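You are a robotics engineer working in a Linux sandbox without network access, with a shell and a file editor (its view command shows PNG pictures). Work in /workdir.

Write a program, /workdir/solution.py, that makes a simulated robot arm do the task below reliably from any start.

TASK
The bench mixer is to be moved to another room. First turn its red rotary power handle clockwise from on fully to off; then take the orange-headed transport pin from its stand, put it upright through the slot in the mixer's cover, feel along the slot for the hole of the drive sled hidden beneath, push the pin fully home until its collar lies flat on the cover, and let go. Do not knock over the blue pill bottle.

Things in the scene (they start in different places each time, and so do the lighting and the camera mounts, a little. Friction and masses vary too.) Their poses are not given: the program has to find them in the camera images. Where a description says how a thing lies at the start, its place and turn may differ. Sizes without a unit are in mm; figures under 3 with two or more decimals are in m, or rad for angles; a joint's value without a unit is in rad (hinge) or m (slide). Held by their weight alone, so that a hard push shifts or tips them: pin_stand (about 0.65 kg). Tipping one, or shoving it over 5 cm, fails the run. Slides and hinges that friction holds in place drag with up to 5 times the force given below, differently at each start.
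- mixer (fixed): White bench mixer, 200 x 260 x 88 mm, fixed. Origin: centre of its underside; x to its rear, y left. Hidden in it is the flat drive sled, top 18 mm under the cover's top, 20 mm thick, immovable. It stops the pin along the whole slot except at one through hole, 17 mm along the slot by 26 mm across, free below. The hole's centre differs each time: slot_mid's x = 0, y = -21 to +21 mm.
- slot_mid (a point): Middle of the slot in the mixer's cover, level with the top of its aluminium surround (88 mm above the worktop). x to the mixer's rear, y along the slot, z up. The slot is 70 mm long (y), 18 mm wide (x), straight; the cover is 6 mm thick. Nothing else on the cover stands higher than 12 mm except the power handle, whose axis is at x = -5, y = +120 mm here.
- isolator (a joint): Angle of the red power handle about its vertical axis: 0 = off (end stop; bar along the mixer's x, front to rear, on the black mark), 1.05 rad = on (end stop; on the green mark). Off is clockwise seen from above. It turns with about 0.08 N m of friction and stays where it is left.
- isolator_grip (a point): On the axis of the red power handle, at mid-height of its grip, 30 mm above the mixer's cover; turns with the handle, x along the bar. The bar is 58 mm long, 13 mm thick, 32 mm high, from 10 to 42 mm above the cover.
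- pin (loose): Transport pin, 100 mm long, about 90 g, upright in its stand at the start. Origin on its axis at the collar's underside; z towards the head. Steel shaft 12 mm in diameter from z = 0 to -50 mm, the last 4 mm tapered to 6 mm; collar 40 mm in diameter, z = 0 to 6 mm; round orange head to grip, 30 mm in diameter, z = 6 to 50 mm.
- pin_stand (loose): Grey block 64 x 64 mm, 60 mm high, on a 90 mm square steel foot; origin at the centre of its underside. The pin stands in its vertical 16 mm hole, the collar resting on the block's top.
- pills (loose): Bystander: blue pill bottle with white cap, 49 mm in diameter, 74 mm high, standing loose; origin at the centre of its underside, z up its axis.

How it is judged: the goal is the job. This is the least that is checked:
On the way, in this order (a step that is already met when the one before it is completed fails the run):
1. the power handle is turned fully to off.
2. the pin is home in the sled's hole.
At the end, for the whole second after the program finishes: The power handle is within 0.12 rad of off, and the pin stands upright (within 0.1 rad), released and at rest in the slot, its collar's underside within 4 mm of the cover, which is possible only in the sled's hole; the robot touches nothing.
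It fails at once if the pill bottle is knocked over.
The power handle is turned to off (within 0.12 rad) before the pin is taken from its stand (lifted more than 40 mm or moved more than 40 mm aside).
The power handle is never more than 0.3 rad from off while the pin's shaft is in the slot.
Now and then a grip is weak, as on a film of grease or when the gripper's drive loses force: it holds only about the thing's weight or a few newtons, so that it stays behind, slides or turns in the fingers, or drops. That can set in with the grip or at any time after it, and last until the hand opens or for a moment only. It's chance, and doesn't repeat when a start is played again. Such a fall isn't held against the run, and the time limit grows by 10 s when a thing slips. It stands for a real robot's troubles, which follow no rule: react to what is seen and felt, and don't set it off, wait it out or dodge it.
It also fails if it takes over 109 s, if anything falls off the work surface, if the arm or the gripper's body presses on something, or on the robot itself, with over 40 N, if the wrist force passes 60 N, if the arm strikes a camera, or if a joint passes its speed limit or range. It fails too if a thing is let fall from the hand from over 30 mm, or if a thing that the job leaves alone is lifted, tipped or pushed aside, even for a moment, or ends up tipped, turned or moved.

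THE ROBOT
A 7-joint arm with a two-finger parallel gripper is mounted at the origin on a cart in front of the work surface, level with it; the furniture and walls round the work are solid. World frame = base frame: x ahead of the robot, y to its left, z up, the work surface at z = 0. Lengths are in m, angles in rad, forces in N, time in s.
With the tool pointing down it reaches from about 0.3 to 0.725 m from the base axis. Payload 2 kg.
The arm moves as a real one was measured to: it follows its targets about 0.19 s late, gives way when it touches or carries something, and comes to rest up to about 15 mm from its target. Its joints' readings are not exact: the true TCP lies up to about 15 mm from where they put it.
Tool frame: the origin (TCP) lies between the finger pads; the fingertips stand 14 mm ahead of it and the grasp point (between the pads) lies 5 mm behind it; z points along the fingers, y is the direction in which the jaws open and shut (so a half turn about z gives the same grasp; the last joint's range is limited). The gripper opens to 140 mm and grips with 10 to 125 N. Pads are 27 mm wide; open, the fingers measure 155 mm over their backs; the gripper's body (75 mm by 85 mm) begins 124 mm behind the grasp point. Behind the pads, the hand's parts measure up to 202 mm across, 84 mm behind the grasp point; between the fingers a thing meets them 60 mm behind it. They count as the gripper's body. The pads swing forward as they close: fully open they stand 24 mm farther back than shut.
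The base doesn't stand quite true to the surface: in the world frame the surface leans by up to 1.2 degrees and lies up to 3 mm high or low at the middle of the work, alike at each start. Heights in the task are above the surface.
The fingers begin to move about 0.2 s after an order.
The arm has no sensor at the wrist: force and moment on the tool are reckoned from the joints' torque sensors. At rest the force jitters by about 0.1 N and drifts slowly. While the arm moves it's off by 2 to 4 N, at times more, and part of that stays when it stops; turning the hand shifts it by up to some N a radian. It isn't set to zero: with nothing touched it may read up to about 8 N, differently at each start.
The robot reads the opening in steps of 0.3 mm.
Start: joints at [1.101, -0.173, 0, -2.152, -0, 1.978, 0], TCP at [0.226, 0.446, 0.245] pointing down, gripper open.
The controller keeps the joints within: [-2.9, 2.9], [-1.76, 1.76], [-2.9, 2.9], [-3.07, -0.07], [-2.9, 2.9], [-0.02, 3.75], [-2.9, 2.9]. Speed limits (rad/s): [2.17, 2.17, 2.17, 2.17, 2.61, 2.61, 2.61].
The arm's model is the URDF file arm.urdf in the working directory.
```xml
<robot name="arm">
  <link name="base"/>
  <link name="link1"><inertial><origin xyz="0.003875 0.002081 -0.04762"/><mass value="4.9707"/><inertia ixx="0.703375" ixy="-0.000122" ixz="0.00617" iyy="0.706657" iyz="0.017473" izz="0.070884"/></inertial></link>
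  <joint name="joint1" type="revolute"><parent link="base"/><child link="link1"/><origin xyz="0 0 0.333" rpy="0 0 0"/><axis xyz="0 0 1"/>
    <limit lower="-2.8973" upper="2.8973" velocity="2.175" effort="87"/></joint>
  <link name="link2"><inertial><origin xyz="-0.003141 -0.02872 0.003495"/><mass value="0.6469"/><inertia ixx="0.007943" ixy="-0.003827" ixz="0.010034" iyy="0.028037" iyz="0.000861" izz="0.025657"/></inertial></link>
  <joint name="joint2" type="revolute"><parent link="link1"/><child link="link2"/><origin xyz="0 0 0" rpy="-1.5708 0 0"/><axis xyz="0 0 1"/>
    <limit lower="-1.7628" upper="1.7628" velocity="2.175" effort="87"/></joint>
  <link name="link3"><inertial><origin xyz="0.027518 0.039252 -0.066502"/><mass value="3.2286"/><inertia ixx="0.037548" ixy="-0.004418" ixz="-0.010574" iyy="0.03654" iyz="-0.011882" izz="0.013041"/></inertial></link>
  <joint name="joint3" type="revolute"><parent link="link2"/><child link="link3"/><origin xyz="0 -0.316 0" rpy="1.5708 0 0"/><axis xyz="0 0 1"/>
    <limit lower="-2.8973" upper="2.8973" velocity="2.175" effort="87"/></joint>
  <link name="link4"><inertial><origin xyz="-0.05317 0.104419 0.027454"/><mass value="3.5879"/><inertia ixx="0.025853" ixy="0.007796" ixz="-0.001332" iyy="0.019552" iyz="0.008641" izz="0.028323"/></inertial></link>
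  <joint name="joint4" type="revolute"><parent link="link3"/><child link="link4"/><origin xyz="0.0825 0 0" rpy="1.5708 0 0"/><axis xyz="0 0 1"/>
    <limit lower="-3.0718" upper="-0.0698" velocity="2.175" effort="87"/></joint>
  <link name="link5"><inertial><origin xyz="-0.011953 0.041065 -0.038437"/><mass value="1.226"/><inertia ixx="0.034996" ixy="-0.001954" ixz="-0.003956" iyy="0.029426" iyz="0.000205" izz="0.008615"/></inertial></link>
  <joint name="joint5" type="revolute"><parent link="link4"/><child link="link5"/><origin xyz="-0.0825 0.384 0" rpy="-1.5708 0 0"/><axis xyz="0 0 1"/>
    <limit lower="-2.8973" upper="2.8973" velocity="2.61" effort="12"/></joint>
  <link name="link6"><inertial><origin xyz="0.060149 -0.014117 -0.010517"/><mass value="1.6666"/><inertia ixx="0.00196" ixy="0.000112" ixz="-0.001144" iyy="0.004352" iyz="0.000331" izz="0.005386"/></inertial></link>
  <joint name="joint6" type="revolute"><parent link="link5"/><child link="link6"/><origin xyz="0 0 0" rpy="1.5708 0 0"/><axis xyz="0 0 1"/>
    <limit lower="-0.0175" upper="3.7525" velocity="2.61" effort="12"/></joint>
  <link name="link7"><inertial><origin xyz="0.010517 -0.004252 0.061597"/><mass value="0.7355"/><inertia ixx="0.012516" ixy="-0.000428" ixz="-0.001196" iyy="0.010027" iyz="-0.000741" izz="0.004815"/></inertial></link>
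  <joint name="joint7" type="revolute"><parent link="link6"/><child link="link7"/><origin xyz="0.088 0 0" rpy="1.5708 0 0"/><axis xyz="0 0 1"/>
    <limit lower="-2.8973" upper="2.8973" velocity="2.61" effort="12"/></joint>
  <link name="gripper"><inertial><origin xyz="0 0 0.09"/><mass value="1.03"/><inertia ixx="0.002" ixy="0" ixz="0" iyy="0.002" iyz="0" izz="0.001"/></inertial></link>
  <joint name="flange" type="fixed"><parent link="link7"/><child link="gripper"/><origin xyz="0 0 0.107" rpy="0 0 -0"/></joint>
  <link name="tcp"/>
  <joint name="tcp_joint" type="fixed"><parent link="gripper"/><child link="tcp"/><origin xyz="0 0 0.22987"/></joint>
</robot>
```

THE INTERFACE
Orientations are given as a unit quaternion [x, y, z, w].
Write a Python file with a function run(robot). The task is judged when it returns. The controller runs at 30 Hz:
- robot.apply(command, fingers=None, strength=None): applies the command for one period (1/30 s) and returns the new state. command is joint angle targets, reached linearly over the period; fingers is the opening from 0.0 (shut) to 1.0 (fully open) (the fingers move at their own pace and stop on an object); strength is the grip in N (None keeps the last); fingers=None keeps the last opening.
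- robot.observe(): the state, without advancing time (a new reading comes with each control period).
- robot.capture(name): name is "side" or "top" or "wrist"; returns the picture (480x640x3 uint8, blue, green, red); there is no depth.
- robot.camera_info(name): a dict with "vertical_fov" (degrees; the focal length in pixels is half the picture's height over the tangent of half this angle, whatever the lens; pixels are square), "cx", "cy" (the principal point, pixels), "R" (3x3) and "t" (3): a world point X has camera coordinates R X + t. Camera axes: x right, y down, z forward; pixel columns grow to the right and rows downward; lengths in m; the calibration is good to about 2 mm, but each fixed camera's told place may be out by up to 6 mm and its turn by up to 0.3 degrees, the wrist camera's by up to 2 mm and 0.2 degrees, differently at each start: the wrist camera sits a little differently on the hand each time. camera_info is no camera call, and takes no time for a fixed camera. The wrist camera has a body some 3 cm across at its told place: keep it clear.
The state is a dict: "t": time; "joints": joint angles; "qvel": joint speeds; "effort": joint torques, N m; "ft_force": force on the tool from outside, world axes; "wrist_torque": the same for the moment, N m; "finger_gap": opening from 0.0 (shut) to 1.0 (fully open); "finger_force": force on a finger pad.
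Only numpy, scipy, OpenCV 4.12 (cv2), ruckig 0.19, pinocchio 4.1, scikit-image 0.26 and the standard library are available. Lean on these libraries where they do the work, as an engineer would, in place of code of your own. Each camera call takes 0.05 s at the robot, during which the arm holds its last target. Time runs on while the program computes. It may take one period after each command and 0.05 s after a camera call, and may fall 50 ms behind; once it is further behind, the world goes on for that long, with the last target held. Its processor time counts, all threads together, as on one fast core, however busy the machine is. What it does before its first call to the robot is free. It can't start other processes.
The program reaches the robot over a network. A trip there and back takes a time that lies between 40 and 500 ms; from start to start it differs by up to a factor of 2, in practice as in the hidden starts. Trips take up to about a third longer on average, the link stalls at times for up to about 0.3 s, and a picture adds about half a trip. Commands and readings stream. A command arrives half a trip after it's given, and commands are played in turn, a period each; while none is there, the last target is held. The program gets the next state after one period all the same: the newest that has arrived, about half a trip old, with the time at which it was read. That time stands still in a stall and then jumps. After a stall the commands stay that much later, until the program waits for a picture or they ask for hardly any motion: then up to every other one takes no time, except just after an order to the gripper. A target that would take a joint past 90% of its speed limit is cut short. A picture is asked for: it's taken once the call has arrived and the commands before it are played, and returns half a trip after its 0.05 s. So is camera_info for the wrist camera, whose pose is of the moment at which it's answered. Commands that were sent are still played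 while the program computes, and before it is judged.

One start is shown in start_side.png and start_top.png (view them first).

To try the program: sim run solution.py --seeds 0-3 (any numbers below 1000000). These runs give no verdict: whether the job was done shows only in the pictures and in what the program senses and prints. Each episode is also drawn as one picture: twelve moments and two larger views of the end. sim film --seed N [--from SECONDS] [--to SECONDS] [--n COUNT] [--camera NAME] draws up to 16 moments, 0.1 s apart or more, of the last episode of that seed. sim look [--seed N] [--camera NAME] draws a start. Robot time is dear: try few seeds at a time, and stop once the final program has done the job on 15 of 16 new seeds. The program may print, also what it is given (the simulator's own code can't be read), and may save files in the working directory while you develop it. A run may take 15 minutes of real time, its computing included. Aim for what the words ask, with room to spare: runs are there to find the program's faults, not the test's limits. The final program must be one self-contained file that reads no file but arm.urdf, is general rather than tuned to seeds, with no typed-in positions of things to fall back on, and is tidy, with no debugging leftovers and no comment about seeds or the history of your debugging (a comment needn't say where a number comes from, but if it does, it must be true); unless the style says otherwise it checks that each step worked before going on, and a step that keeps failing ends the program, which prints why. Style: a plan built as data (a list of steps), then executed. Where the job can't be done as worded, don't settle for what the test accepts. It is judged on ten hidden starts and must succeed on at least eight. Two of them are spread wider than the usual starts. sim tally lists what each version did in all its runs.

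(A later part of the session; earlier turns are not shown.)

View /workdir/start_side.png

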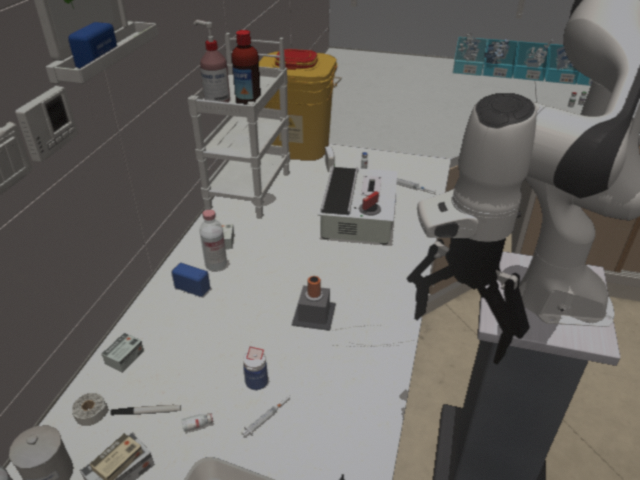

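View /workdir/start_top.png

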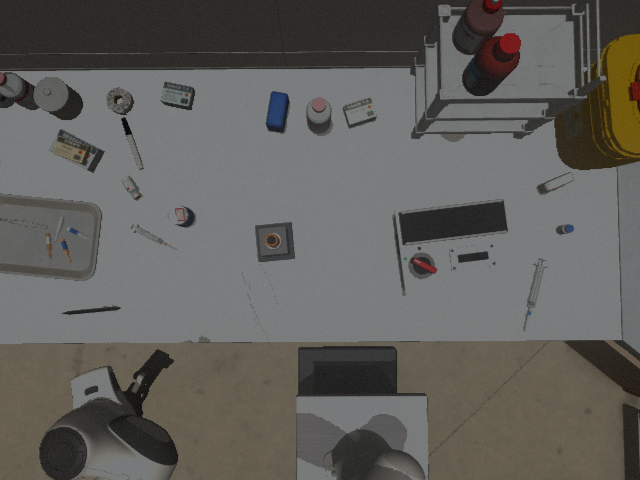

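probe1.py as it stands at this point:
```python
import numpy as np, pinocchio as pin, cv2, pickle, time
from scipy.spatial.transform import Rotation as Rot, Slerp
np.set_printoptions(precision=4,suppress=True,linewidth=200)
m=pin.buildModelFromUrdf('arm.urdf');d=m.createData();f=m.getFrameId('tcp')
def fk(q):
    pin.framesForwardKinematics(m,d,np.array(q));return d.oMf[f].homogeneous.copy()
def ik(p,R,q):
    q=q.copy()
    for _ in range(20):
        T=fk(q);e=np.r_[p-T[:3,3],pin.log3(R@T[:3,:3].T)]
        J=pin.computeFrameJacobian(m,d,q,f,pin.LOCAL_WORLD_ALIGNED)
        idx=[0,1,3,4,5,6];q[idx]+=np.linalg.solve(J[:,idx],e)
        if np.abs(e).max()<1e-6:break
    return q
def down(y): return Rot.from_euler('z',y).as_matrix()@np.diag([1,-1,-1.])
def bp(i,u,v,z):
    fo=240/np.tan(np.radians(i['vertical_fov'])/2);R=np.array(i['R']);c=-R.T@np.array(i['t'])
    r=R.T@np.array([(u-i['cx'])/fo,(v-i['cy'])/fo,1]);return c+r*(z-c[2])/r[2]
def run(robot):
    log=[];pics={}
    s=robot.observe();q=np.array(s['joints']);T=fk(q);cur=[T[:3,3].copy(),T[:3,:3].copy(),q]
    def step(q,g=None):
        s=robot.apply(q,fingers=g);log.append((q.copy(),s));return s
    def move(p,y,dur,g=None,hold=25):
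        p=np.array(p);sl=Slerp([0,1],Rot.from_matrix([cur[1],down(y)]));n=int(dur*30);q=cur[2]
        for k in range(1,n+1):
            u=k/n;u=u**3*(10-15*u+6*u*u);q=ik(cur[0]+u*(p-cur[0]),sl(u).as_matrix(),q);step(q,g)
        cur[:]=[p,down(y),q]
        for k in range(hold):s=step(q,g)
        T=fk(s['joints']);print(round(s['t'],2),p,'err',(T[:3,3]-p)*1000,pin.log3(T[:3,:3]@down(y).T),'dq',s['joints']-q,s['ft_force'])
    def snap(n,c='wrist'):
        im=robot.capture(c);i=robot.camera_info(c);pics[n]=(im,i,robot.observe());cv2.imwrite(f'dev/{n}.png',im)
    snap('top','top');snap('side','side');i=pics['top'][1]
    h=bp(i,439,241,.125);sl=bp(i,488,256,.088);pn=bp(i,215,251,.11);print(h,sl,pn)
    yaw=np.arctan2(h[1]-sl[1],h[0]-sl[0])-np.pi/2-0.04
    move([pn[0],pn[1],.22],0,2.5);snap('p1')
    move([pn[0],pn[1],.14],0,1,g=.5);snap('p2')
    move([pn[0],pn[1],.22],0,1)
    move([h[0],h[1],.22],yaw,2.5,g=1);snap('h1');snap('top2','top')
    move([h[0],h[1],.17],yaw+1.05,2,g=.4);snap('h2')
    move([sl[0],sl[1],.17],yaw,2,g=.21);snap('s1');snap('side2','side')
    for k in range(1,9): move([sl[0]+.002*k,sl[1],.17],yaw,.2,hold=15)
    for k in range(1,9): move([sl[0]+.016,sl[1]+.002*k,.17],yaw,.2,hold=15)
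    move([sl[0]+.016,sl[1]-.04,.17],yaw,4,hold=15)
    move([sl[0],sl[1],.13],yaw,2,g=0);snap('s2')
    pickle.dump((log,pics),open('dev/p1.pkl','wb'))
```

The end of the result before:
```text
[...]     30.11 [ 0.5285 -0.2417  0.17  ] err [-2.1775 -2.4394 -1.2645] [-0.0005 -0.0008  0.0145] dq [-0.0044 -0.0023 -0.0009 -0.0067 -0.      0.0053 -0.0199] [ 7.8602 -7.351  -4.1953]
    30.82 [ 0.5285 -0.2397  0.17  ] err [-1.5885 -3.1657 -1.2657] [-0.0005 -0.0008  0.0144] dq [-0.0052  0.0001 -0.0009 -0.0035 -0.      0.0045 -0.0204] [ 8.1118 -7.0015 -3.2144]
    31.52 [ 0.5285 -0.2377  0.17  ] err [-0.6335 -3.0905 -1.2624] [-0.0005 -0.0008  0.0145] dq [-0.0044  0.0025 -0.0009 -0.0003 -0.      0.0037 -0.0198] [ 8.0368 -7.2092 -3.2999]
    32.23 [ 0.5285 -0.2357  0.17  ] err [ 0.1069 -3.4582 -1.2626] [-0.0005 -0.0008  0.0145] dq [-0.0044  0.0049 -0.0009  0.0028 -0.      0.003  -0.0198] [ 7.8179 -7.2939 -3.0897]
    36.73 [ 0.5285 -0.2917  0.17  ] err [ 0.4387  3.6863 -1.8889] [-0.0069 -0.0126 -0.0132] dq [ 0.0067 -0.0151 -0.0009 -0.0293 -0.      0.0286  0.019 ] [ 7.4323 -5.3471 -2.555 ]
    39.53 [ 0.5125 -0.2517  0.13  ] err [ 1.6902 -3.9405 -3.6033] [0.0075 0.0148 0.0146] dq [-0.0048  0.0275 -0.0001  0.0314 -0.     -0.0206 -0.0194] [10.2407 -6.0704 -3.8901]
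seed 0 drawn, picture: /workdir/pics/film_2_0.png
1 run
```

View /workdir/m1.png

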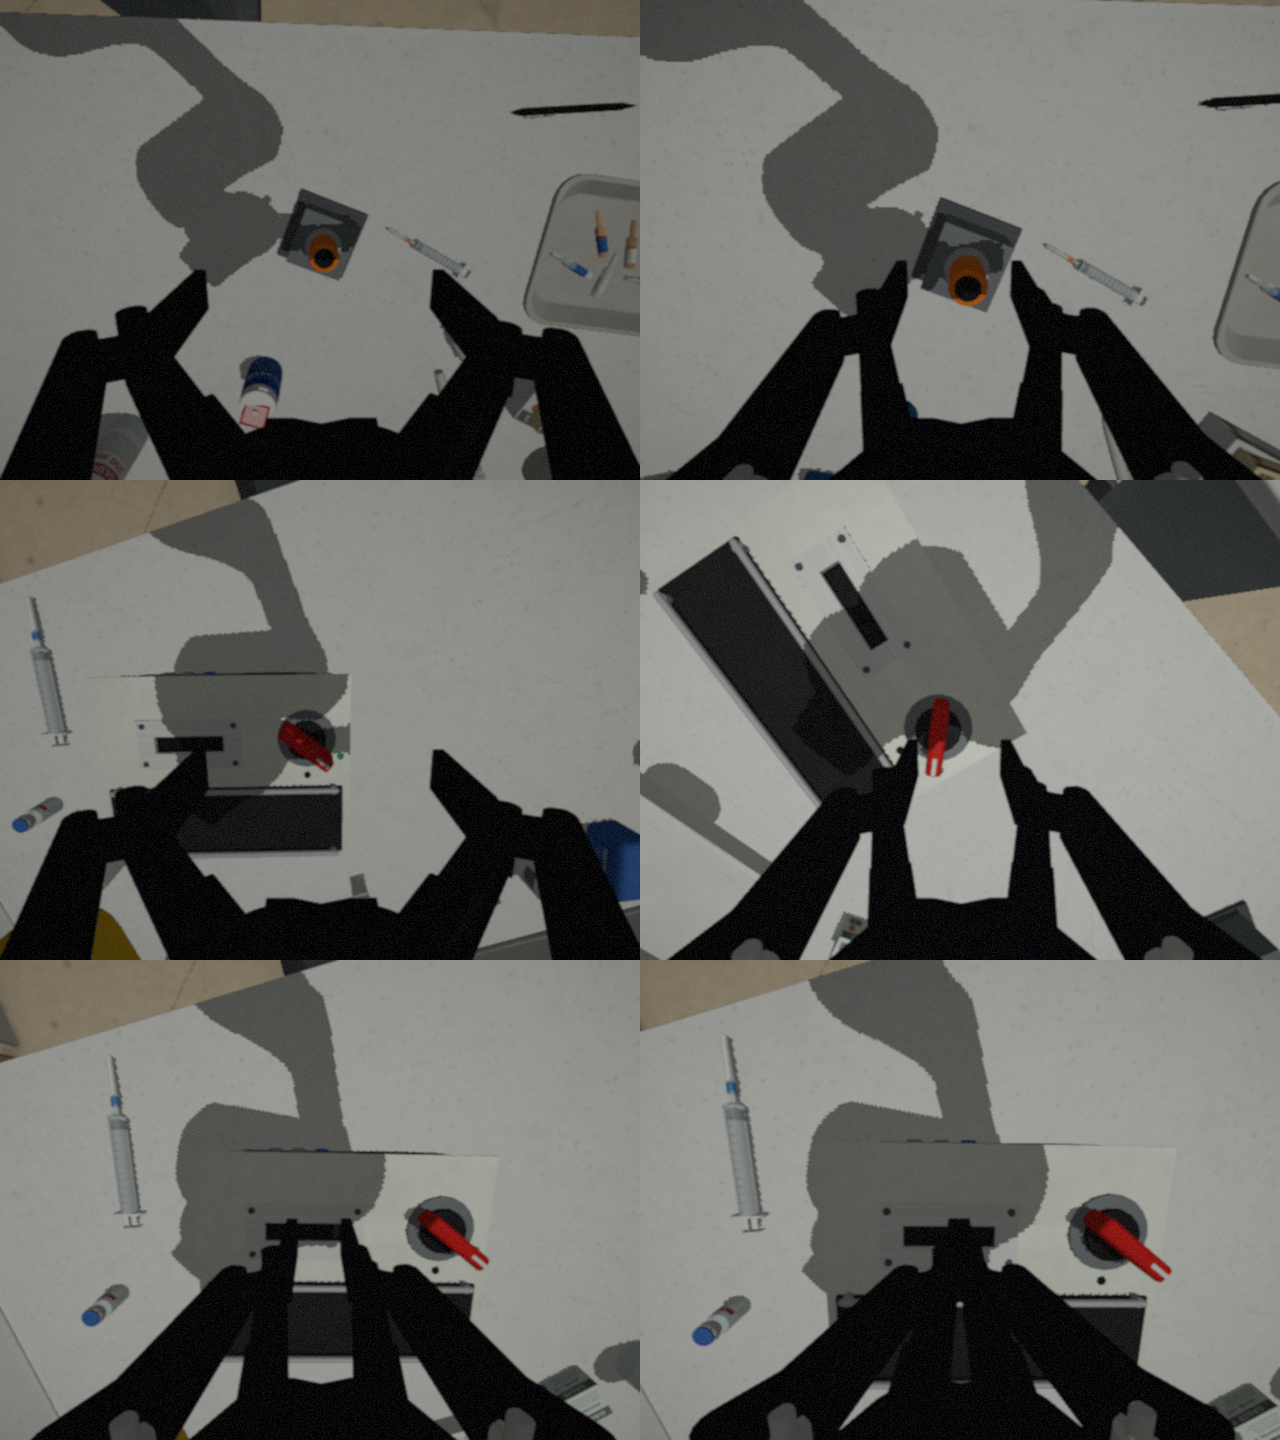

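```bash
cd /workdir; python3 -c "import matplotlib" ; cat > dev/plot.py <<'E'
import numpy as np,cv2
def plot(series,name,W=1400,H=170):
    out=[]
    cols=[(200,0,0),(0,140,0),(0,0,220),(0,0,0),(180,0,180),(0,150,200),(150,150,0)]
    for title,t,Y in series:
        Y=np.asarray(Y,float).reshape(len(t),-1);t=np.asarray(t);im=np.full((H,W,3),255,np.uint8)
        lo,hi=np.nanmin(Y),np.nanmax(Y);hi+=1e-9
        X=(t-t.min())/(t.max()-t.min())*(W-1)
        for s in range(int(t.min())+1,int(t.max())+1):
            x=int((s-t.min())/(t.max()-t.min())*(W-1));cv2.line(im,(x,0),(x,H),(230,230,230));
            if s%2==0:cv2.putText(im,str(s),(x,H-3),0,.35,(90,90,90))
        y0=int((hi-0)/(hi-lo)*(H-10)+5);cv2.line(im,(0,y0),(W,y0),(190,190,190))
        for j in range(Y.shape[1]):
            cv2.polylines(im,[np.c_[X,(hi-Y[:,j])/(hi-lo)*(H-10)+5].astype(np.int32)],False,cols[j%7],1,cv2.LINE_AA)
        cv2.putText(im,f'{title} [{lo:.4f},{hi:.4f}]',(5,14),0,.5,(0,0,0));cv2.line(im,(0,H-1),(W,H-1),(0,0,0));out.append(im)
    cv2.imwrite(name,np.vstack(out))
E
cat > dev/a1.py <<'E'
import pickle,sys;sys.path.insert(0,'.');sys.path.insert(0,'dev')
from probe1 import *;from plot import plot
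log,pics=pickle.load(open('dev/p1.pkl','rb'))
C=np.array([l[0] for l in log]);Q=np.array([l[1]['joints'] for l in log]);V=np.array([l[1]['qvel'] for l in log]);F=np.array([l[1]['ft_force'] for l in log]);t=np.arange(len(C))/30
for L in range(8,22):print(L,np.std(C[:-L]-Q[L:],0))
L=13
plot([(f'j{j+1}',t[L:],np.c_[(C[:-L]-Q[L:])[:,j],np.clip(np.gradient(C[:-L,j])*30*.2,-.03,.03)]) for j in range(7)]+[('F',t,F)],'m1.png')
for n,(im,i,s) in pics.items():
    if n[0] in 'phs' and not n.startswith('side'):
        R=np.array(i['R']);Cc=np.eye(4);Cc[:3,:3]=R.T;Cc[:3,3]=-R.T@np.array(i['t']);X=np.linalg.inv(fk(s['joints']))@Cc;print(n,X[:3,3],pin.log3(X[:3,:3]))
E
python3 dev/a1.py
```

View /workdir/m1.png

```text
8 [0.0274 0.0299 0.0036 0.0385 0.     0.0224 0.0564]
9 [0.0234 0.0277 0.0036 0.0358 0.     0.0212 0.0497]
10 [0.0195 0.0255 0.0036 0.0332 0.     0.02   0.043 ]
11 [0.0156 0.0233 0.0036 0.0305 0.     0.0189 0.0365]
12 [0.0118 0.0212 0.0036 0.028  0.     0.0179 0.0302]
13 [0.0085 0.0192 0.0036 0.0255 0.     0.017  0.0245]
14 [0.0063 0.0173 0.0036 0.0232 0.     0.0162 0.0197]
15 [0.0064 0.0155 0.0036 0.0211 0.     0.0155 0.0167]
16 [0.0088 0.014  0.0036 0.0192 0.     0.0151 0.0167]
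17 [0.0122 0.0129 0.0036 0.0177 0.     0.0148 0.0195]
18 [0.016  0.0121 0.0036 0.0167 0.     0.0148 0.0242]
19 [0.0199 0.0119 0.0036 0.0163 0.     0.0149 0.0299]
20 [0.0239 0.0122 0.0036 0.0164 0.     0.0153 0.0362]
21 [0.028  0.013  0.0036 0.0172 0.     0.0158 0.0427]
p1 [-0.0796 -0.0015 -0.2104] [-0.1893  0.1893 -1.5611]
p2 [-0.0796 -0.0015 -0.2103] [-0.1893  0.1893 -1.5611]
h1 [-0.0796 -0.0015 -0.2103] [-0.1893  0.1893 -1.5611]
h2 [-0.0796 -0.0015 -0.2103] [-0.1893  0.1893 -1.5611]
s1 [-0.0796 -0.0014 -0.2103] [-0.1893  0.1893 -1.5611]
s2 [-0.0796 -0.0015 -0.2103] [-0.1893  0.1893 -1.5611]
Traceback (most recent call last):
  File "<string>", line 1, in <module>
    import matplotlib
ModuleNotFoundError: No module named 'matplotlib'
```

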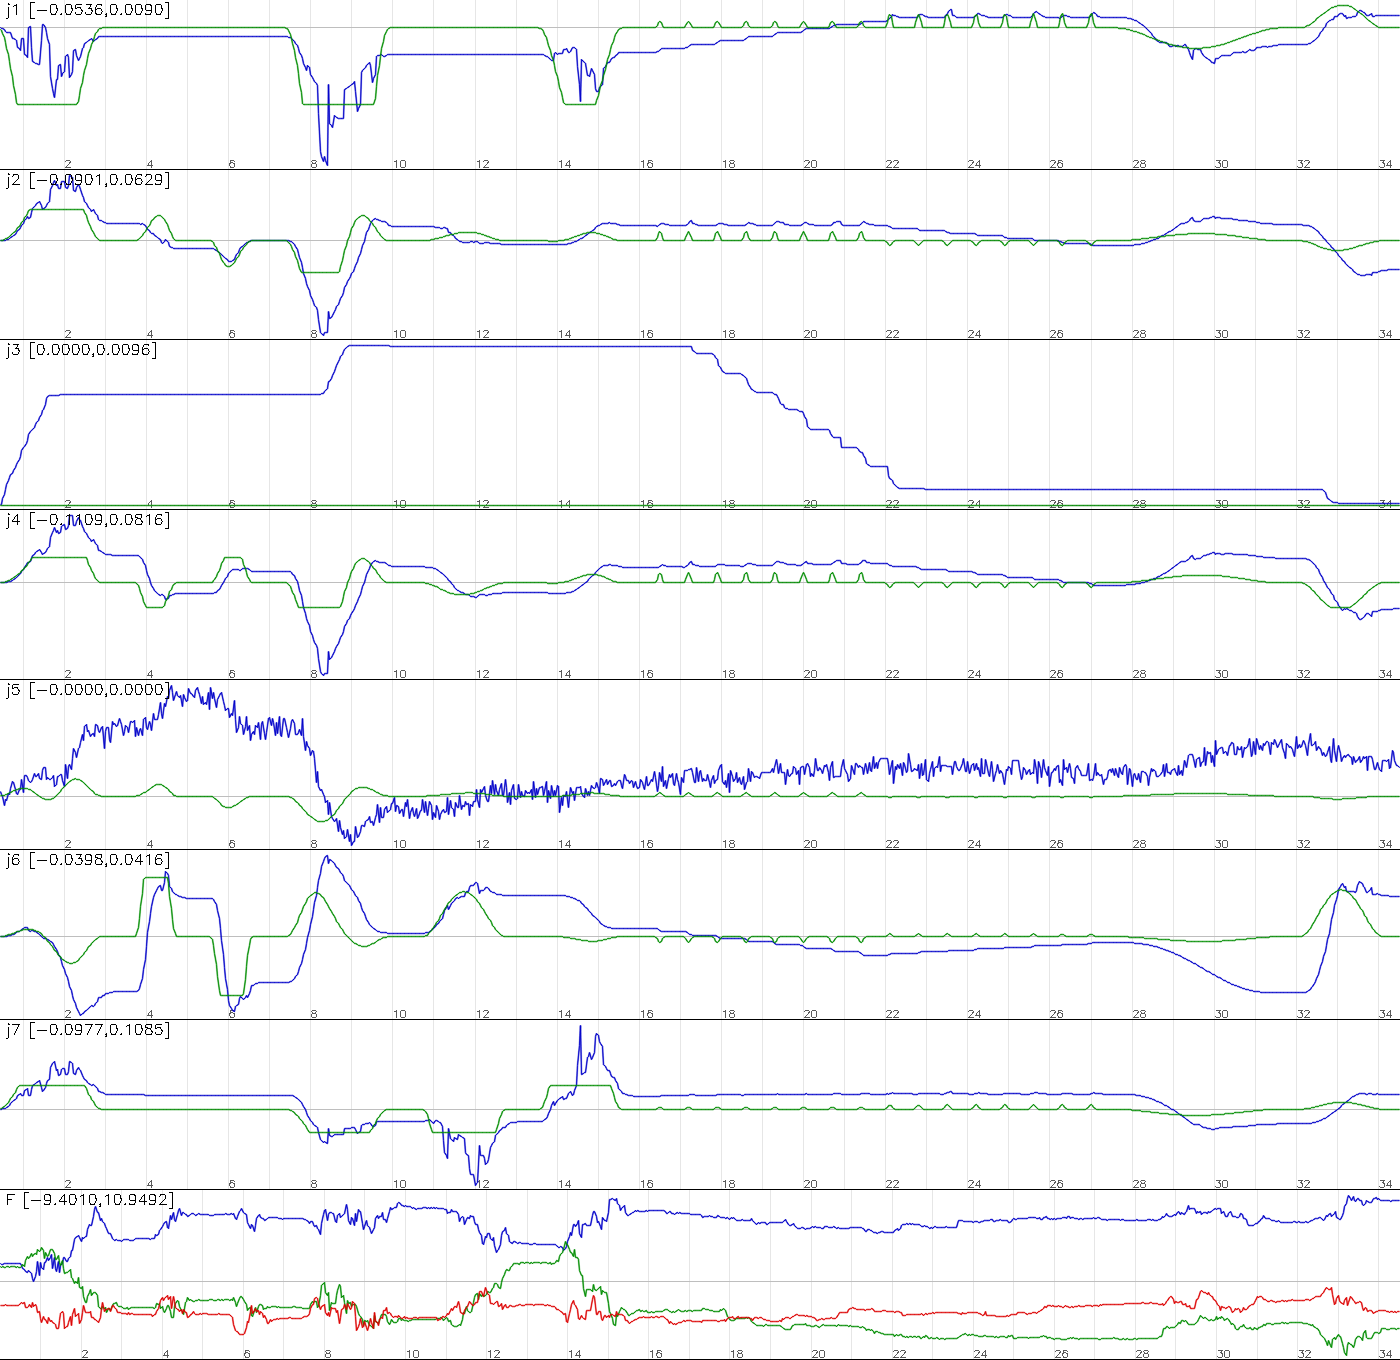

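```bash
cd /workdir; cat > dev/a2.py <<'E'
import pickle,sys;sys.path.insert(0,'.');sys.path.insert(0,'dev')
from probe1 import *;from plot import plot
from scipy.optimize import least_squares
log,pics=pickle.load(open('dev/p1.pkl','rb'))
C=np.array([l[0] for l in log]);Q=np.array([l[1]['joints'] for l in log]);V=np.array([l[1]['qvel'] for l in log]);t=np.arange(len(C))/30
idx=[k for k in range(20,len(C)-1) if np.abs(C[k]-C[k-14]).max()<1e-5 and np.abs(C[k+1]-C[k]).max()>1e-7]
for kx,off in [(400,.23),(750,.23),(750,0),(400,0)]:
    print(kx,off)
    for k in idx:
        J=pin.computeFrameJacobian(m,d,Q[k],f,pin.LOCAL_WORLD_ALIGNED).copy();z=fk(Q[k])[:3,2]
        J[:3]+=pin.skew(z*off)@J[3:]
        K=J.T@np.diag([kx]*3+[15]*3)@J+np.diag([40,30,50,25,35,25,10])
        print(k,np.round(K@(C[k]-Q[k]),2),np.sign(np.round(Q[k]-Q[k-22],4)))
E
python3 dev/a2.py
```

```text
400 0.23
99 [ 0.07  0.24  0.52  1.47  0.16 -0.58  0.42] [-1.  1.  0.  1.  0. -1.  1.]
154 [ 0.07 -0.57  0.53 -0.14  0.18  0.66  0.41] [ 0.  1.  0. -1.  0.  1.  1.]
209 [ 0.07 -0.96  0.52  1.03  0.16 -0.57  0.41] [ 0. -1.  0.  1.  0. -1.  0.]
309 [-0.3   0.16  0.59  1.36 -0.11  0.46 -0.38] [-1.  1.  1.  1.  0.  0. -1.]
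394 [-0.31  0.15  0.58 -0.57 -0.12  0.59 -0.39] [ 0.  1.  0. -1.  0.  1. -1.]
479 [-0.63  0.3   0.22  1.3   0.14  0.51  0.42] [-1.  1.  0.  1.  0.  0.  1.]
500 [-0.36  0.38  0.43  1.32  0.15  0.46  0.42] [0. 1. 0. 1. 0. 0. 1.]
521 [-0.15  0.39  0.56  1.33  0.16  0.4   0.42] [0. 1. 1. 1. 0. 0. 1.]
542 [-0.04  0.4   0.54  1.33  0.16  0.34  0.42] [0. 1. 1. 1. 0. 0. 1.]
563 [0.09 0.42 0.56 1.35 0.16 0.29 0.42] [0. 1. 1. 1. 0. 0. 1.]
584 [0.24 0.45 0.6  1.42 0.17 0.24 0.42] [0. 1. 1. 1. 0. 0. 1.]
605 [0.31 0.38 0.54 1.33 0.17 0.16 0.42] [0. 1. 1. 1. 0. 0. 1.]
626 [0.51 0.49 0.65 1.48 0.17 0.14 0.42] [0. 1. 1. 1. 0. 0. 1.]
647 [0.55 0.41 0.56 1.35 0.17 0.04 0.42] [0. 1. 1. 1. 0. 0. 1.]
668 [0.7  0.2  0.56 1.15 0.17 0.01 0.42] [1. 1. 1. 1. 0. 0. 1.]
689 [ 0.7   0.1   0.55  0.98  0.17 -0.    0.42] [1. 0. 1. 0. 0. 0. 1.]
710 [ 0.72  0.01  0.57  0.82  0.17 -0.02  0.42] [1. 0. 0. 0. 0. 0. 1.]
731 [ 0.74 -0.09  0.58  0.66  0.17 -0.04  0.42] [1. 0. 0. 0. 0. 0. 1.]
752 [ 0.68 -0.18  0.53  0.5   0.17 -0.05  0.42] [1. 0. 0. 0. 0. 0. 1.]
773 [ 0.8  -0.27  0.63  0.34  0.18 -0.07  0.42] [1. 0. 0. 0. 0. 0. 1.]
794 [ 0.66 -0.37  0.52  0.18  0.17 -0.08  0.42] [1. 0. 0. 0. 0. 0. 1.]
815 [ 0.68 -0.46  0.53  0.02  0.17 -0.1   0.42] [1. 0. 0. 0. 0. 0. 1.]
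816 [ 0.65 -0.46  0.51  0.03  0.17 -0.1   0.42] [1. 0. 0. 0. 0. 0. 1.]
817 [ 0.63 -0.46  0.5   0.02  0.17 -0.1   0.41] [1. 0. 0. 0. 0. 0. 1.]
950 [-0.9   0.33 -0.56  1.31 -0.16 -0.66 -0.39] [-1.  1.  0.  1.  0.  0. -1.]
951 [-0.9   0.33 -0.56  1.31 -0.16 -0.66 -0.39] [-1.  1.  0.  1.  0.  0. -1.]
750 0.23
99 [ 0.45 -0.14  0.87  2.18  0.2  -0.33  0.42] [-1.  1.  0.  1.  0. -1.  1.]
154 [ 0.45 -0.69  0.88 -0.16  0.21  0.63  0.41] [ 0.  1.  0. -1.  0.  1.  1.]
209 [ 0.44 -1.94  0.86  1.75  0.19 -0.44  0.41] [ 0. -1.  0.  1.  0. -1.  0.]
309 [-0.39  0.05  0.5   2.03 -0.12  0.72 -0.38] [-1.  1.  1.  1.  0.  0. -1.]
394 [-0.42  0.53  0.47 -0.97 -0.13  0.5  -0.39] [ 0.  1.  0. -1.  0.  1. -1.]
479 [-0.64  0.29  0.22  1.91  0.14  0.75  0.42] [-1.  1.  0.  1.  0.  0.  1.]
500 [-0.2   0.39  0.59  1.95  0.16  0.71  0.42] [0. 1. 0. 1. 0. 0. 1.]
521 [0.15 0.4  0.85 1.95 0.18 0.65 0.42] [0. 1. 1. 1. 0. 0. 1.]
542 [0.3  0.39 0.88 1.96 0.19 0.59 0.42] [0. 1. 1. 1. 0. 0. 1.]
563 [0.49 0.42 0.95 1.99 0.19 0.54 0.42] [0. 1. 1. 1. 0. 0. 1.]
584 [0.71 0.43 1.07 2.09 0.2  0.51 0.42] [0. 1. 1. 1. 0. 0. 1.]
605 [0.79 0.32 1.01 1.97 0.2  0.41 0.42] [0. 1. 1. 1. 0. 0. 1.]
626 [1.1  0.46 1.23 2.18 0.22 0.42 0.42] [0. 1. 1. 1. 0. 0. 1.]
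647 [1.14 0.34 1.13 2.   0.22 0.29 0.42] [0. 1. 1. 1. 0. 0. 1.]
668 [1.35 0.04 1.2  1.73 0.22 0.22 0.42] [1. 1. 1. 1. 0. 0. 1.]
689 [ 1.35 -0.07  1.18  1.49  0.22  0.17  0.42] [1. 0. 1. 0. 0. 0. 1.]
710 [ 1.38 -0.18  1.21  1.26  0.23  0.13  0.42] [1. 0. 0. 0. 0. 0. 1.]
731 [ 1.41 -0.3   1.23  1.03  0.23  0.08  0.42] [1. 0. 0. 0. 0. 0. 1.]
752 [ 1.31 -0.41  1.15  0.8   0.22  0.03  0.42] [1. 0. 0. 0. 0. 0. 1.]
773 [ 1.52 -0.52  1.32  0.57  0.23 -0.02  0.42] [1. 0. 0. 0. 0. 0. 1.]
794 [ 1.28 -0.63  1.13  0.34  0.22 -0.06  0.42] [1. 0. 0. 0. 0. 0. 1.]
815 [ 1.3  -0.75  1.14  0.12  0.22 -0.11  0.42] [1. 0. 0. 0. 0. 0. 1.]
816 [ 1.26 -0.75  1.11  0.12  0.22 -0.11  0.42] [1. 0. 0. 0. 0. 0. 1.]
817 [ 1.23 -0.75  1.08  0.12  0.22 -0.11  0.41] [1. 0. 0. 0. 0. 0. 1.]
950 [-1.62  0.04 -1.26  2.01 -0.22 -0.42 -0.39] [-1.  1.  0.  1.  0.  0. -1.]
951 [-1.62  0.04 -1.26  2.01 -0.22 -0.42 -0.39] [-1.  1.  0.  1.  0.  0. -1.]
750 0
99 [ 0.62 -0.71  1.11  2.17  0.54 -0.19  0.42] [-1.  1.  0.  1.  0. -1.  1.]
154 [ 0.68 -0.93  1.22  0.74  0.55  1.24  0.41] [ 0.  1.  0. -1.  0.  1.  1.]
209 [ 0.64 -1.73  1.13  1.08  0.55 -1.    0.41] [ 0. -1.  0.  1.  0. -1.  0.]
309 [-0.39 -1.05  0.5   3.55 -0.19  2.12 -0.38] [-1.  1.  1.  1.  0.  0. -1.]
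394 [-0.35  0.36  0.54 -0.17 -0.18  1.04 -0.39] [ 0.  1.  0. -1.  0.  1. -1.]
479 [-0.57 -0.96  0.28  3.6   0.16  2.25  0.42] [-1.  1.  0.  1.  0.  0.  1.]
500 [-0.13 -0.87  0.67  3.58  0.32  2.18  0.42] [0. 1. 0. 1. 0. 0. 1.]
521 [ 0.22 -0.83  0.94  3.5   0.43  2.06  0.42] [0. 1. 1. 1. 0. 0. 1.]
542 [ 0.36 -0.8   0.97  3.41  0.46  1.93  0.42] [0. 1. 1. 1. 0. 0. 1.]
563 [ 0.54 -0.76  1.04  3.35  0.51  1.82  0.42] [0. 1. 1. 1. 0. 0. 1.]
584 [ 0.76 -0.76  1.16  3.43  0.57  1.79  0.42] [0. 1. 1. 1. 0. 0. 1.]
605 [ 0.83 -0.73  1.1   3.1   0.57  1.5   0.42] [0. 1. 1. 1. 0. 0. 1.]
626 [ 1.14 -0.71  1.33  3.38  0.67  1.6   0.42] [0. 1. 1. 1. 0. 0. 1.]
647 [ 1.17 -0.65  1.22  2.93  0.65  1.24  0.42] [0. 1. 1. 1. 0. 0. 1.]
668 [ 1.36 -0.72  1.28  2.44  0.7   0.96  0.42] [1. 1. 1. 1. 0. 0. 1.]
689 [ 1.36 -0.68  1.27  2.06  0.7   0.76  0.42] [1. 0. 1. 0. 0. 0. 1.]
710 [ 1.4  -0.65  1.3   1.68  0.71  0.57  0.42] [1. 0. 0. 0. 0. 0. 1.]
731 [ 1.42 -0.62  1.32  1.3   0.72  0.37  0.42] [1. 0. 0. 0. 0. 0. 1.]
752 [ 1.32 -0.59  1.23  0.92  0.68  0.18  0.42] [1. 0. 0. 0. 0. 0. 1.]
773 [ 1.53 -0.56  1.41  0.55  0.75 -0.01  0.42] [1. 0. 0. 0. 0. 0. 1.]
794 [ 1.3  -0.53  1.21  0.18  0.67 -0.2   0.42] [1. 0. 0. 0. 0. 0. 1.]
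815 [ 1.32 -0.5   1.22 -0.18  0.68 -0.39  0.42] [1. 0. 0. 0. 0. 0. 1.]
816 [ 1.27 -0.5   1.19 -0.18  0.66 -0.39  0.42] [1. 0. 0. 0. 0. 0. 1.]
817 [ 1.24 -0.5   1.16 -0.18  0.65 -0.39  0.41] [1. 0. 0. 0. 0. 0. 1.]
950 [-1.62 -0.36 -1.36  1.67 -0.72 -0.43 -0.39] [-1.  1.  0.  1.  0.  0. -1.]
951 [-1.62 -0.35 -1.37  1.67 -0.72 -0.44 -0.39] [-1.  1.  0.  1.  0.  0. -1.]
400 0
99 [ 0.16 -0.06  0.65  1.46  0.34 -0.51  0.42] [-1.  1.  0.  1.  0. -1.  1.]
154 [ 0.19 -0.7   0.71  0.34  0.36  0.99  0.41] [ 0.  1.  0. -1.  0.  1.  1.]
209 [ 0.17 -0.85  0.66  0.67  0.34 -0.87  0.41] [ 0. -1.  0.  1.  0. -1.  0.]
309 [-0.3  -0.43  0.59  2.17 -0.15  1.21 -0.38] [-1.  1.  1.  1.  0.  0. -1.]
394 [-0.27  0.07  0.62 -0.15 -0.15  0.88 -0.39] [ 0.  1.  0. -1.  0.  1. -1.]
479 [-0.6  -0.37  0.26  2.2   0.15  1.31  0.42] [-1.  1.  0.  1.  0.  0.  1.]
500 [-0.33 -0.3   0.47  2.2   0.23  1.24  0.42] [0. 1. 0. 1. 0. 0. 1.]
521 [-0.11 -0.27  0.61  2.15  0.29  1.15  0.42] [0. 1. 1. 1. 0. 0. 1.]
542 [-0.01 -0.24  0.59  2.1   0.31  1.05  0.42] [0. 1. 1. 1. 0. 0. 1.]
563 [ 0.12 -0.2   0.61  2.08  0.33  0.97  0.42] [0. 1. 1. 1. 0. 0. 1.]
584 [ 0.27 -0.19  0.66  2.13  0.36  0.92  0.42] [0. 1. 1. 1. 0. 0. 1.]
605 [ 0.33 -0.18  0.59  1.93  0.36  0.74  0.42] [0. 1. 1. 1. 0. 0. 1.]
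626 [ 0.53 -0.13  0.7   2.12  0.41  0.77  0.42] [0. 1. 1. 1. 0. 0. 1.]
647 [ 0.57 -0.11  0.61  1.84  0.4   0.55  0.42] [0. 1. 1. 1. 0. 0. 1.]
668 [ 0.71 -0.21  0.61  1.53  0.43  0.4   0.42] [1. 1. 1. 1. 0. 0. 1.]
689 [ 0.71 -0.22  0.6   1.28  0.42  0.31  0.42] [1. 0. 1. 0. 0. 0. 1.]
710 [ 0.73 -0.24  0.61  1.04  0.43  0.21  0.42] [1. 0. 0. 0. 0. 0. 1.]
731 [ 0.74 -0.26  0.62  0.8   0.44  0.12  0.42] [1. 0. 0. 0. 0. 0. 1.]
752 [ 0.68 -0.27  0.57  0.56  0.42  0.03  0.42] [1. 0. 0. 0. 0. 0. 1.]
773 [ 0.81 -0.29  0.68  0.33  0.46 -0.06  0.42] [1. 0. 0. 0. 0. 0. 1.]
794 [ 0.67 -0.31  0.56  0.1   0.41 -0.16  0.42] [1. 0. 0. 0. 0. 0. 1.]
815 [ 0.68 -0.33  0.57 -0.13  0.42 -0.25  0.42] [1. 0. 0. 0. 0. 0. 1.]
816 [ 0.66 -0.33  0.55 -0.13  0.41 -0.25  0.42] [1. 0. 0. 0. 0. 0. 1.]
817 [ 0.64 -0.33  0.54 -0.13  0.4  -0.25  0.41] [1. 0. 0. 0. 0. 0. 1.]
950 [-0.9   0.12 -0.62  1.13 -0.43 -0.67 -0.39] [-1.  1.  0.  1.  0.  0. -1.]
951 [-0.9   0.12 -0.62  1.13 -0.43 -0.67 -0.39] [-1.  1.  0.  1.  0.  0. -1.]
```

```bash
cd /workdir; cat > dev/a3.py <<'E'
import cv2,numpy as np
def z(n,x,y,w,h,s): 
    im=cv2.imread(f'dev/{n}.png')[y:y+h,x:x+w];return cv2.resize(cv2.convertScaleAbs(im,alpha=1.6),None,fx=s,fy=s,interpolation=cv2.INTER_CUBIC)
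a=z('h2',130,30,240,280,3);b=z('p2',240,180,160,140,3);c=z('s1',380,200,160,140,3)
cv2.imwrite('m1.png',np.hstack([a,np.vstack([b,c])]))
from scipy.ndimage import map_coordinates
for n,p0,p1 in [('p1',(100,17),(630,35)),('h1',(5,101),(235,17)),('s1',(5,86),(270,10)),('h2',(455,12),(635,205))]:
    im=cv2.GaussianBlur(cv2.imread(f'dev/{n}.png').astype(float),(0,0),1.5)[:,:,0];p0=np.array(p0,float);p1=np.array(p1,float);dv=(p1-p0)/np.linalg.norm(p1-p0);nv=np.array([-dv[1],dv[0]]);o=[]
    for u in np.linspace(0,1,14):
        s=np.arange(-9,9,.1);P=p0+u*(p1-p0)+s[:,None]*nv;v=map_coordinates(im,P.T[::-1],order=3,mode='nearest');o.append(s[np.argmax(np.gradient(v))])
    print(n,np.round(o,1))
E
python3 dev/a3.py; python3 -c "
import pickle,cv2,numpy as np
cv2.imwrite('m2.png',np.hstack([cv2.imread('dev/top2.png'),cv2.imread('dev/side2.png')]))"
```

View /workdir/m1.png

View /workdir/m2.png

```text
p1 [-9.  -1.9 -1.8 -1.3 -0.8 -0.5 -0.  -0.2  0.5  0.3  0.6  1.2  1.   1.7]
h1 [ 0.4  0.6  1.1  1.4  1.8  2.1  2.5  2.8  3.4 -2.6 -2.  -2.1 -3.9 -8.9]
s1 [-2.5  8.9  8.9  8.9  8.9  8.9  8.9  8.9  8.9  8.9  2.2  0.4 -1.5 -7.1]
h2 [ 4.5  5.6  6.5  7.3  8.1  8.9  8.9  8.9  8.9  2.9  3.3 -2.6 -8.8  4.8]
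```

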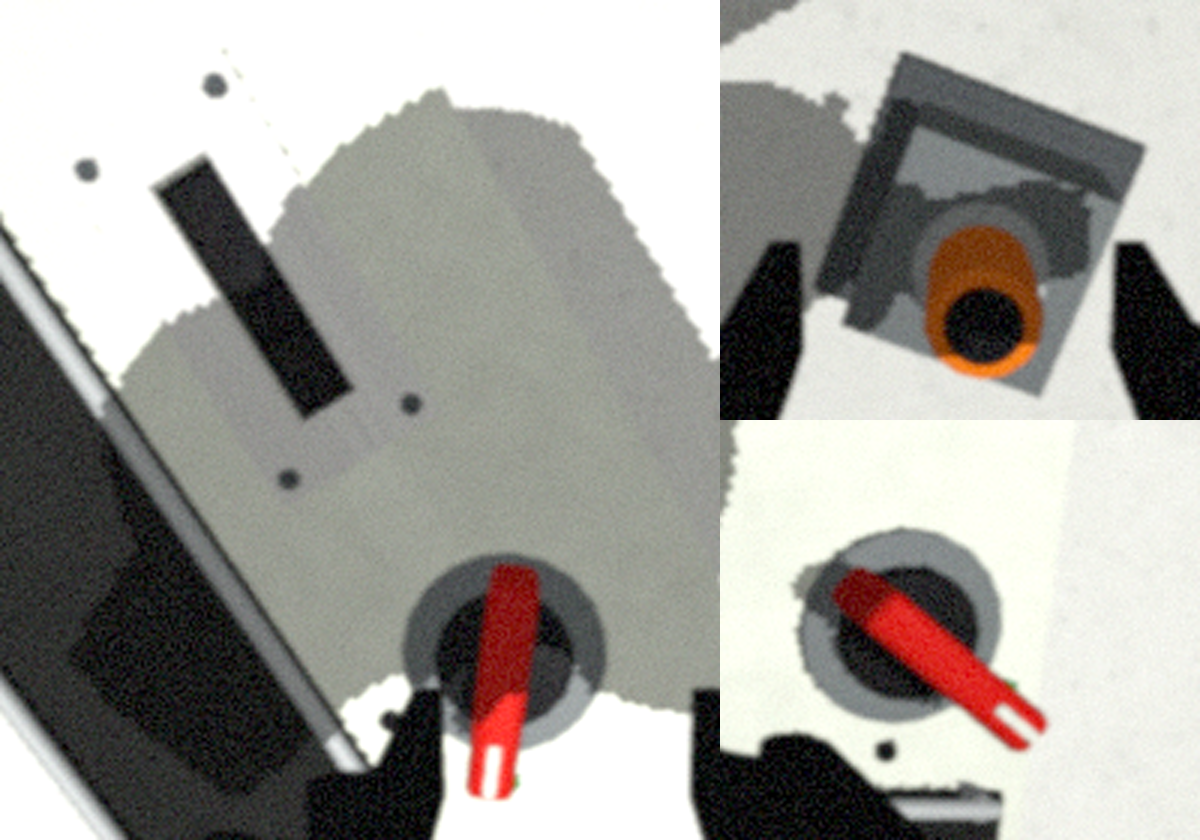

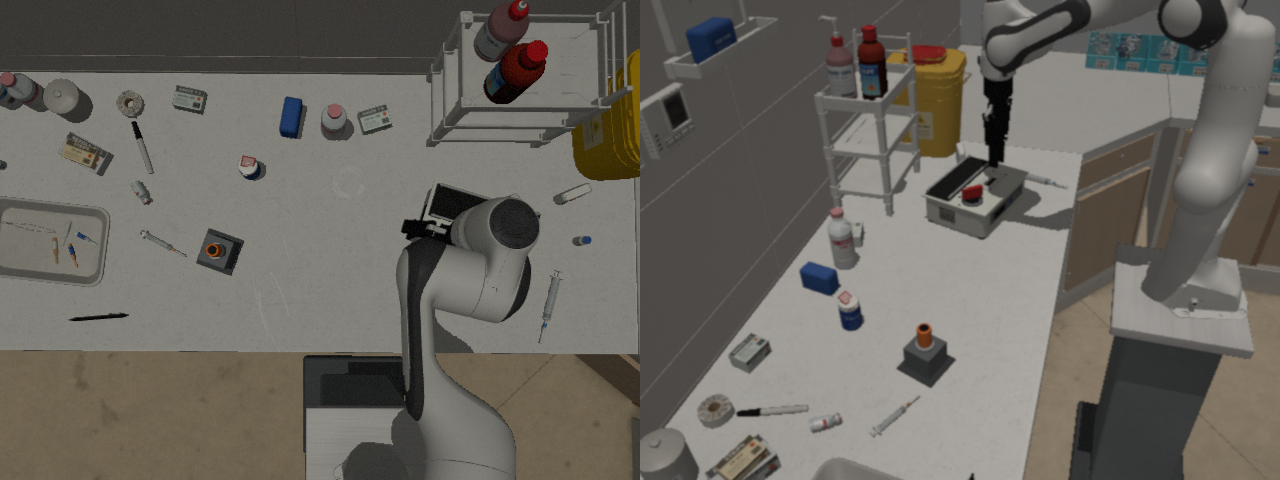

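```bash
cd /workdir; cat > dev/a4.py <<'E'
import pickle,sys;sys.path.insert(0,'.');sys.path.insert(0,'dev')
from probe1 import *
from scipy.optimize import least_squares
log,pics=pickle.load(open('dev/p1.pkl','rb'))
def proj(i,X):
    fo=240/np.tan(np.radians(i['vertical_fov'])/2);c=X@np.array(i['R']).T+i['t'];return c[...,:2]/c[...,2:]*fo+[i['cx'],i['cy']]
def cen(im,p,r=7):
    x,y=map(int,np.round(p));g=im[y-r:y+r+1,x-r:x+r+1].mean(2);g=cv2.GaussianBlur(g,(0,0),.7)
    w=np.clip((np.percentile(g,40)+g.min())/2-g,0,None);Y,X=np.mgrid[-r:r+1,-r:r+1];return np.array([x+(w*X).sum()/w.sum(),y+(w*Y).sum()/w.sum()])
obs={'h1':{0:(141,247),1:(233,245),2:(146,284),3:(235,283),4:(307,295)},'h2':{0:(201,58),1:(267,165),2:(159,87),3:(226,190)},'s1':{0:(251,250),1:(357,251),2:(252,294),4:(435,310)},'s2':{0:(247,251),1:(371,252),2:(246,302),4:(461,320)}}
O=[(n,k,cen(pics[n][0],p,5)) for n in obs for k,p in obs[n].items()]
P=[]
for k in range(5):
    r=least_squares(lambda X:np.concatenate([proj(pics[n][1],X)-p for n,kk,p in O if kk==k]),[.5,-.2,.09]);P.append(r.x);print(k,r.x,r.fun)
P=np.array(P);c=P[:4].mean(0);y=(P[1]+P[3]-P[0]-P[2]);y/=np.linalg.norm(y);x=(P[2]+P[3]-P[0]-P[1]);x-=y*(x@y);x/=np.linalg.norm(x);R=np.c_[x,y,np.cross(x,y)];print(R,c);print((P-c)@R*1000)
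yaw=np.arctan2(-y[0],y[1]);R=Rot.from_euler('z',yaw).as_matrix()
out=[]
for n,z in [('h1',0),('h2',0),('s1',0),('top',0),('h2',.042),('s1',.042)]:
    X,Y=np.meshgrid(np.arange(-70,130,.5)/1000,np.arange(-120,180,.5)/1000,indexing='ij');W=np.stack([X,Y,X*0+z],-1)@R.T+c
    uv=proj(pics[n][1],W).astype(np.float32);im=cv2.convertScaleAbs(cv2.remap(pics[n][0],uv[...,0],uv[...,1],cv2.INTER_CUBIC),alpha=1.4)
    for a in range(0,600,20):cv2.line(im,(a,0),(a,6),(255,0,0));cv2.line(im,(0,a),(6,a),(255,0,0))
    for a in [(0,0),(-5,120),(9,35),(-9,-35),(9,-35),(-9,35)]:cv2.circle(im,((a[1]+120)*2,(a[0]+70)*2),1,(0,255,0),-1)
    out.append(im)
cv2.imwrite('m1.png',np.vstack([np.hstack(out[:2]),np.hstack(out[2:4]),np.hstack(out[4:])]))
E
python3 dev/a4.py
```

View /workdir/m1.png

```text
0 [ 0.4879 -0.3011  0.0966] [ 0.5715 -1.8577 -2.4162 -0.5402  1.3022 -0.723   0.3041  0.1987]
1 [ 0.5159 -0.2131  0.0945] [ 0.5055 -1.9956 -2.3814 -0.6249  1.173  -0.5329  0.2679  0.3911]
2 [ 0.5261 -0.313   0.0976] [ 0.6    -1.9214 -2.1394 -0.367   1.2256 -0.714   0.1035  0.3413]
3 [ 0.5508 -0.2216  0.1096] [-0.5291 -1.1156 -0.5388  0.8273]
4 [ 0.592  -0.1594  0.0908] [ 0.1454 -1.7102  0.4609  0.0819 -0.5375  1.1984]
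[[ 0.9355  0.2815 -0.2135]
 [-0.2863  0.9581  0.0089]
 [ 0.2071  0.0528  0.9769]] [ 0.5202 -0.2622  0.0996]
[[-19.657  -46.5219   3.61  ]
 [-19.123   45.5739  -3.61  ]
 [ 19.657  -47.1363  -3.61  ]
 [ 19.123   48.0843   3.61  ]
 [ 35.9512 118.2875 -22.969 ]]
```

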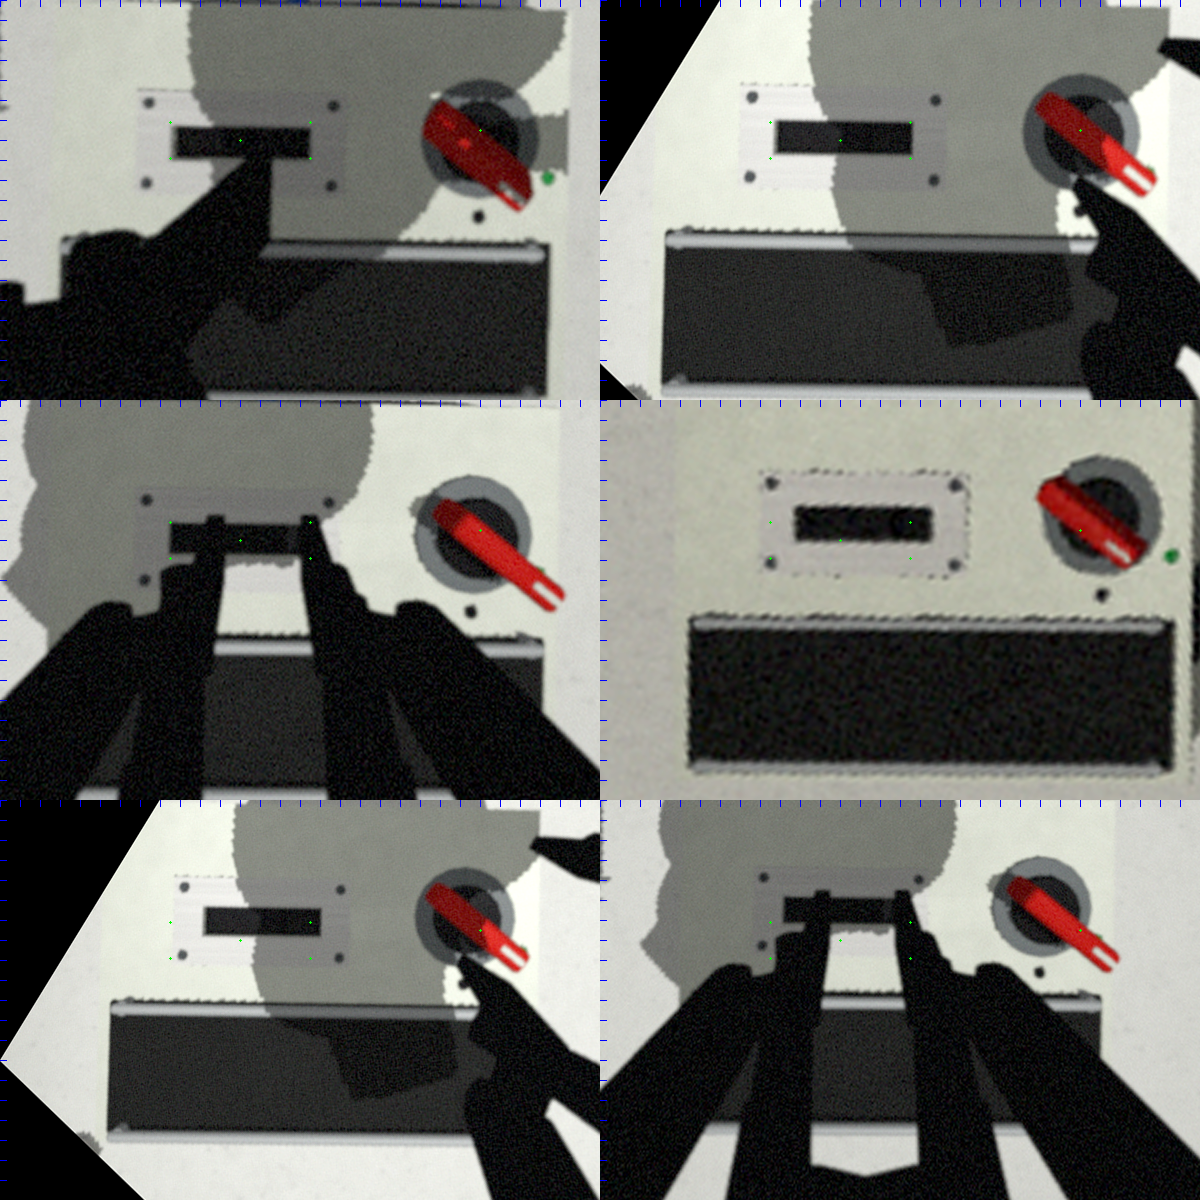

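```bash
cd /workdir; cat > dev/a5.py <<'E'
exec(open('dev/a4.py').read().split('P=[]')[0])
O.append(('h1',5,cen(pics['h1'][0],(340,276),4)))
O.append(('s2',3,cen(pics['s2'][0],(368,302),3)))
O.pop()
names=list(obs)
def res(v):
    a,b,r,rx,ry=v[:5]
    M=np.array([[-a,-b,0],[-a,b,0],[a,-b,0],[a,b,0],[-.005+r,.12,0],[-.005+r*np.cos(1.05),.12+r*np.sin(1.05),0]]);o=[]
    for n,k,p in O:
        w=v[5+4*names.index(n):][:4];R=Rot.from_rotvec([rx,ry,0]).as_matrix()@Rot.from_euler('z',w[3]).as_matrix();o.append(proj(pics[n][1],R@M[k]+w[:3])-p)
    return np.concatenate(o)
r=least_squares(res,[.02,.046,.04,0,0]+[.52,-.26,.095,-.3]*4);print(r.x[:5]*1000,r.x[5:].reshape(4,4),r.fun)
E
python3 dev/a5.py; python3 - <<'E'
import cv2,numpy as np
for n,pts in [('p2',[(327,262),(327,302),(345,290),(327,288),(250,290)]),('h2',[(297,240),(294,275),(294,288)]),('top',[(439,241),(215,251),(221,251),(209,251)])]:
    im=cv2.imread(f'/workdir/dev/{n}.png');h=cv2.cvtColor(cv2.GaussianBlur(im,(0,0),.8),cv2.COLOR_BGR2HSV)
    print(n,[(im[y,x].tolist(),h[y,x].tolist()) for x,y in pts])
E
```

```text
[ 19.9828  45.6933  39.887  -35.3387  12.1864] [[ 0.5222 -0.2629  0.0992 -0.3116]
 [ 0.5199 -0.2607  0.0988 -0.312 ]
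 [ 0.5205 -0.264   0.0983 -0.3095]
 [ 0.5201 -0.263   0.0975 -0.3094]] [-0.247   0.1109  0.079  -0.0244  0.0282  0.0555  0.2812 -0.2966  0.0165 -0.1471  0.0264 -0.2197 -0.1479  0.1371  0.0253  0.177   0.0936 -0.0889  0.0962 -0.0079 -0.1483 -0.0509 -0.0169  0.0071
  0.071   0.0547  0.1783 -0.0353 -0.1591 -0.1205 -0.0737  0.0888  0.0533  0.0737 -0.1521  0.2975]
p2 [([10, 34, 75], [12, 224, 74]), ([16, 72, 140], [13, 222, 131]), ([14, 37, 79], [12, 198, 80]), ([9, 0, 5], [140, 170, 9]), ([15, 5, 13], [150, 102, 5])]
h2 [([9, 8, 83], [1, 219, 85]), ([31, 36, 160], [1, 207, 160]), ([158, 167, 170], [15, 24, 170])]
top [([13, 18, 110], [1, 221, 105]), ([24, 26, 26], [13, 149, 48]), ([22, 36, 55], [12, 127, 54]), ([23, 25, 25], [16, 90, 31])]
```

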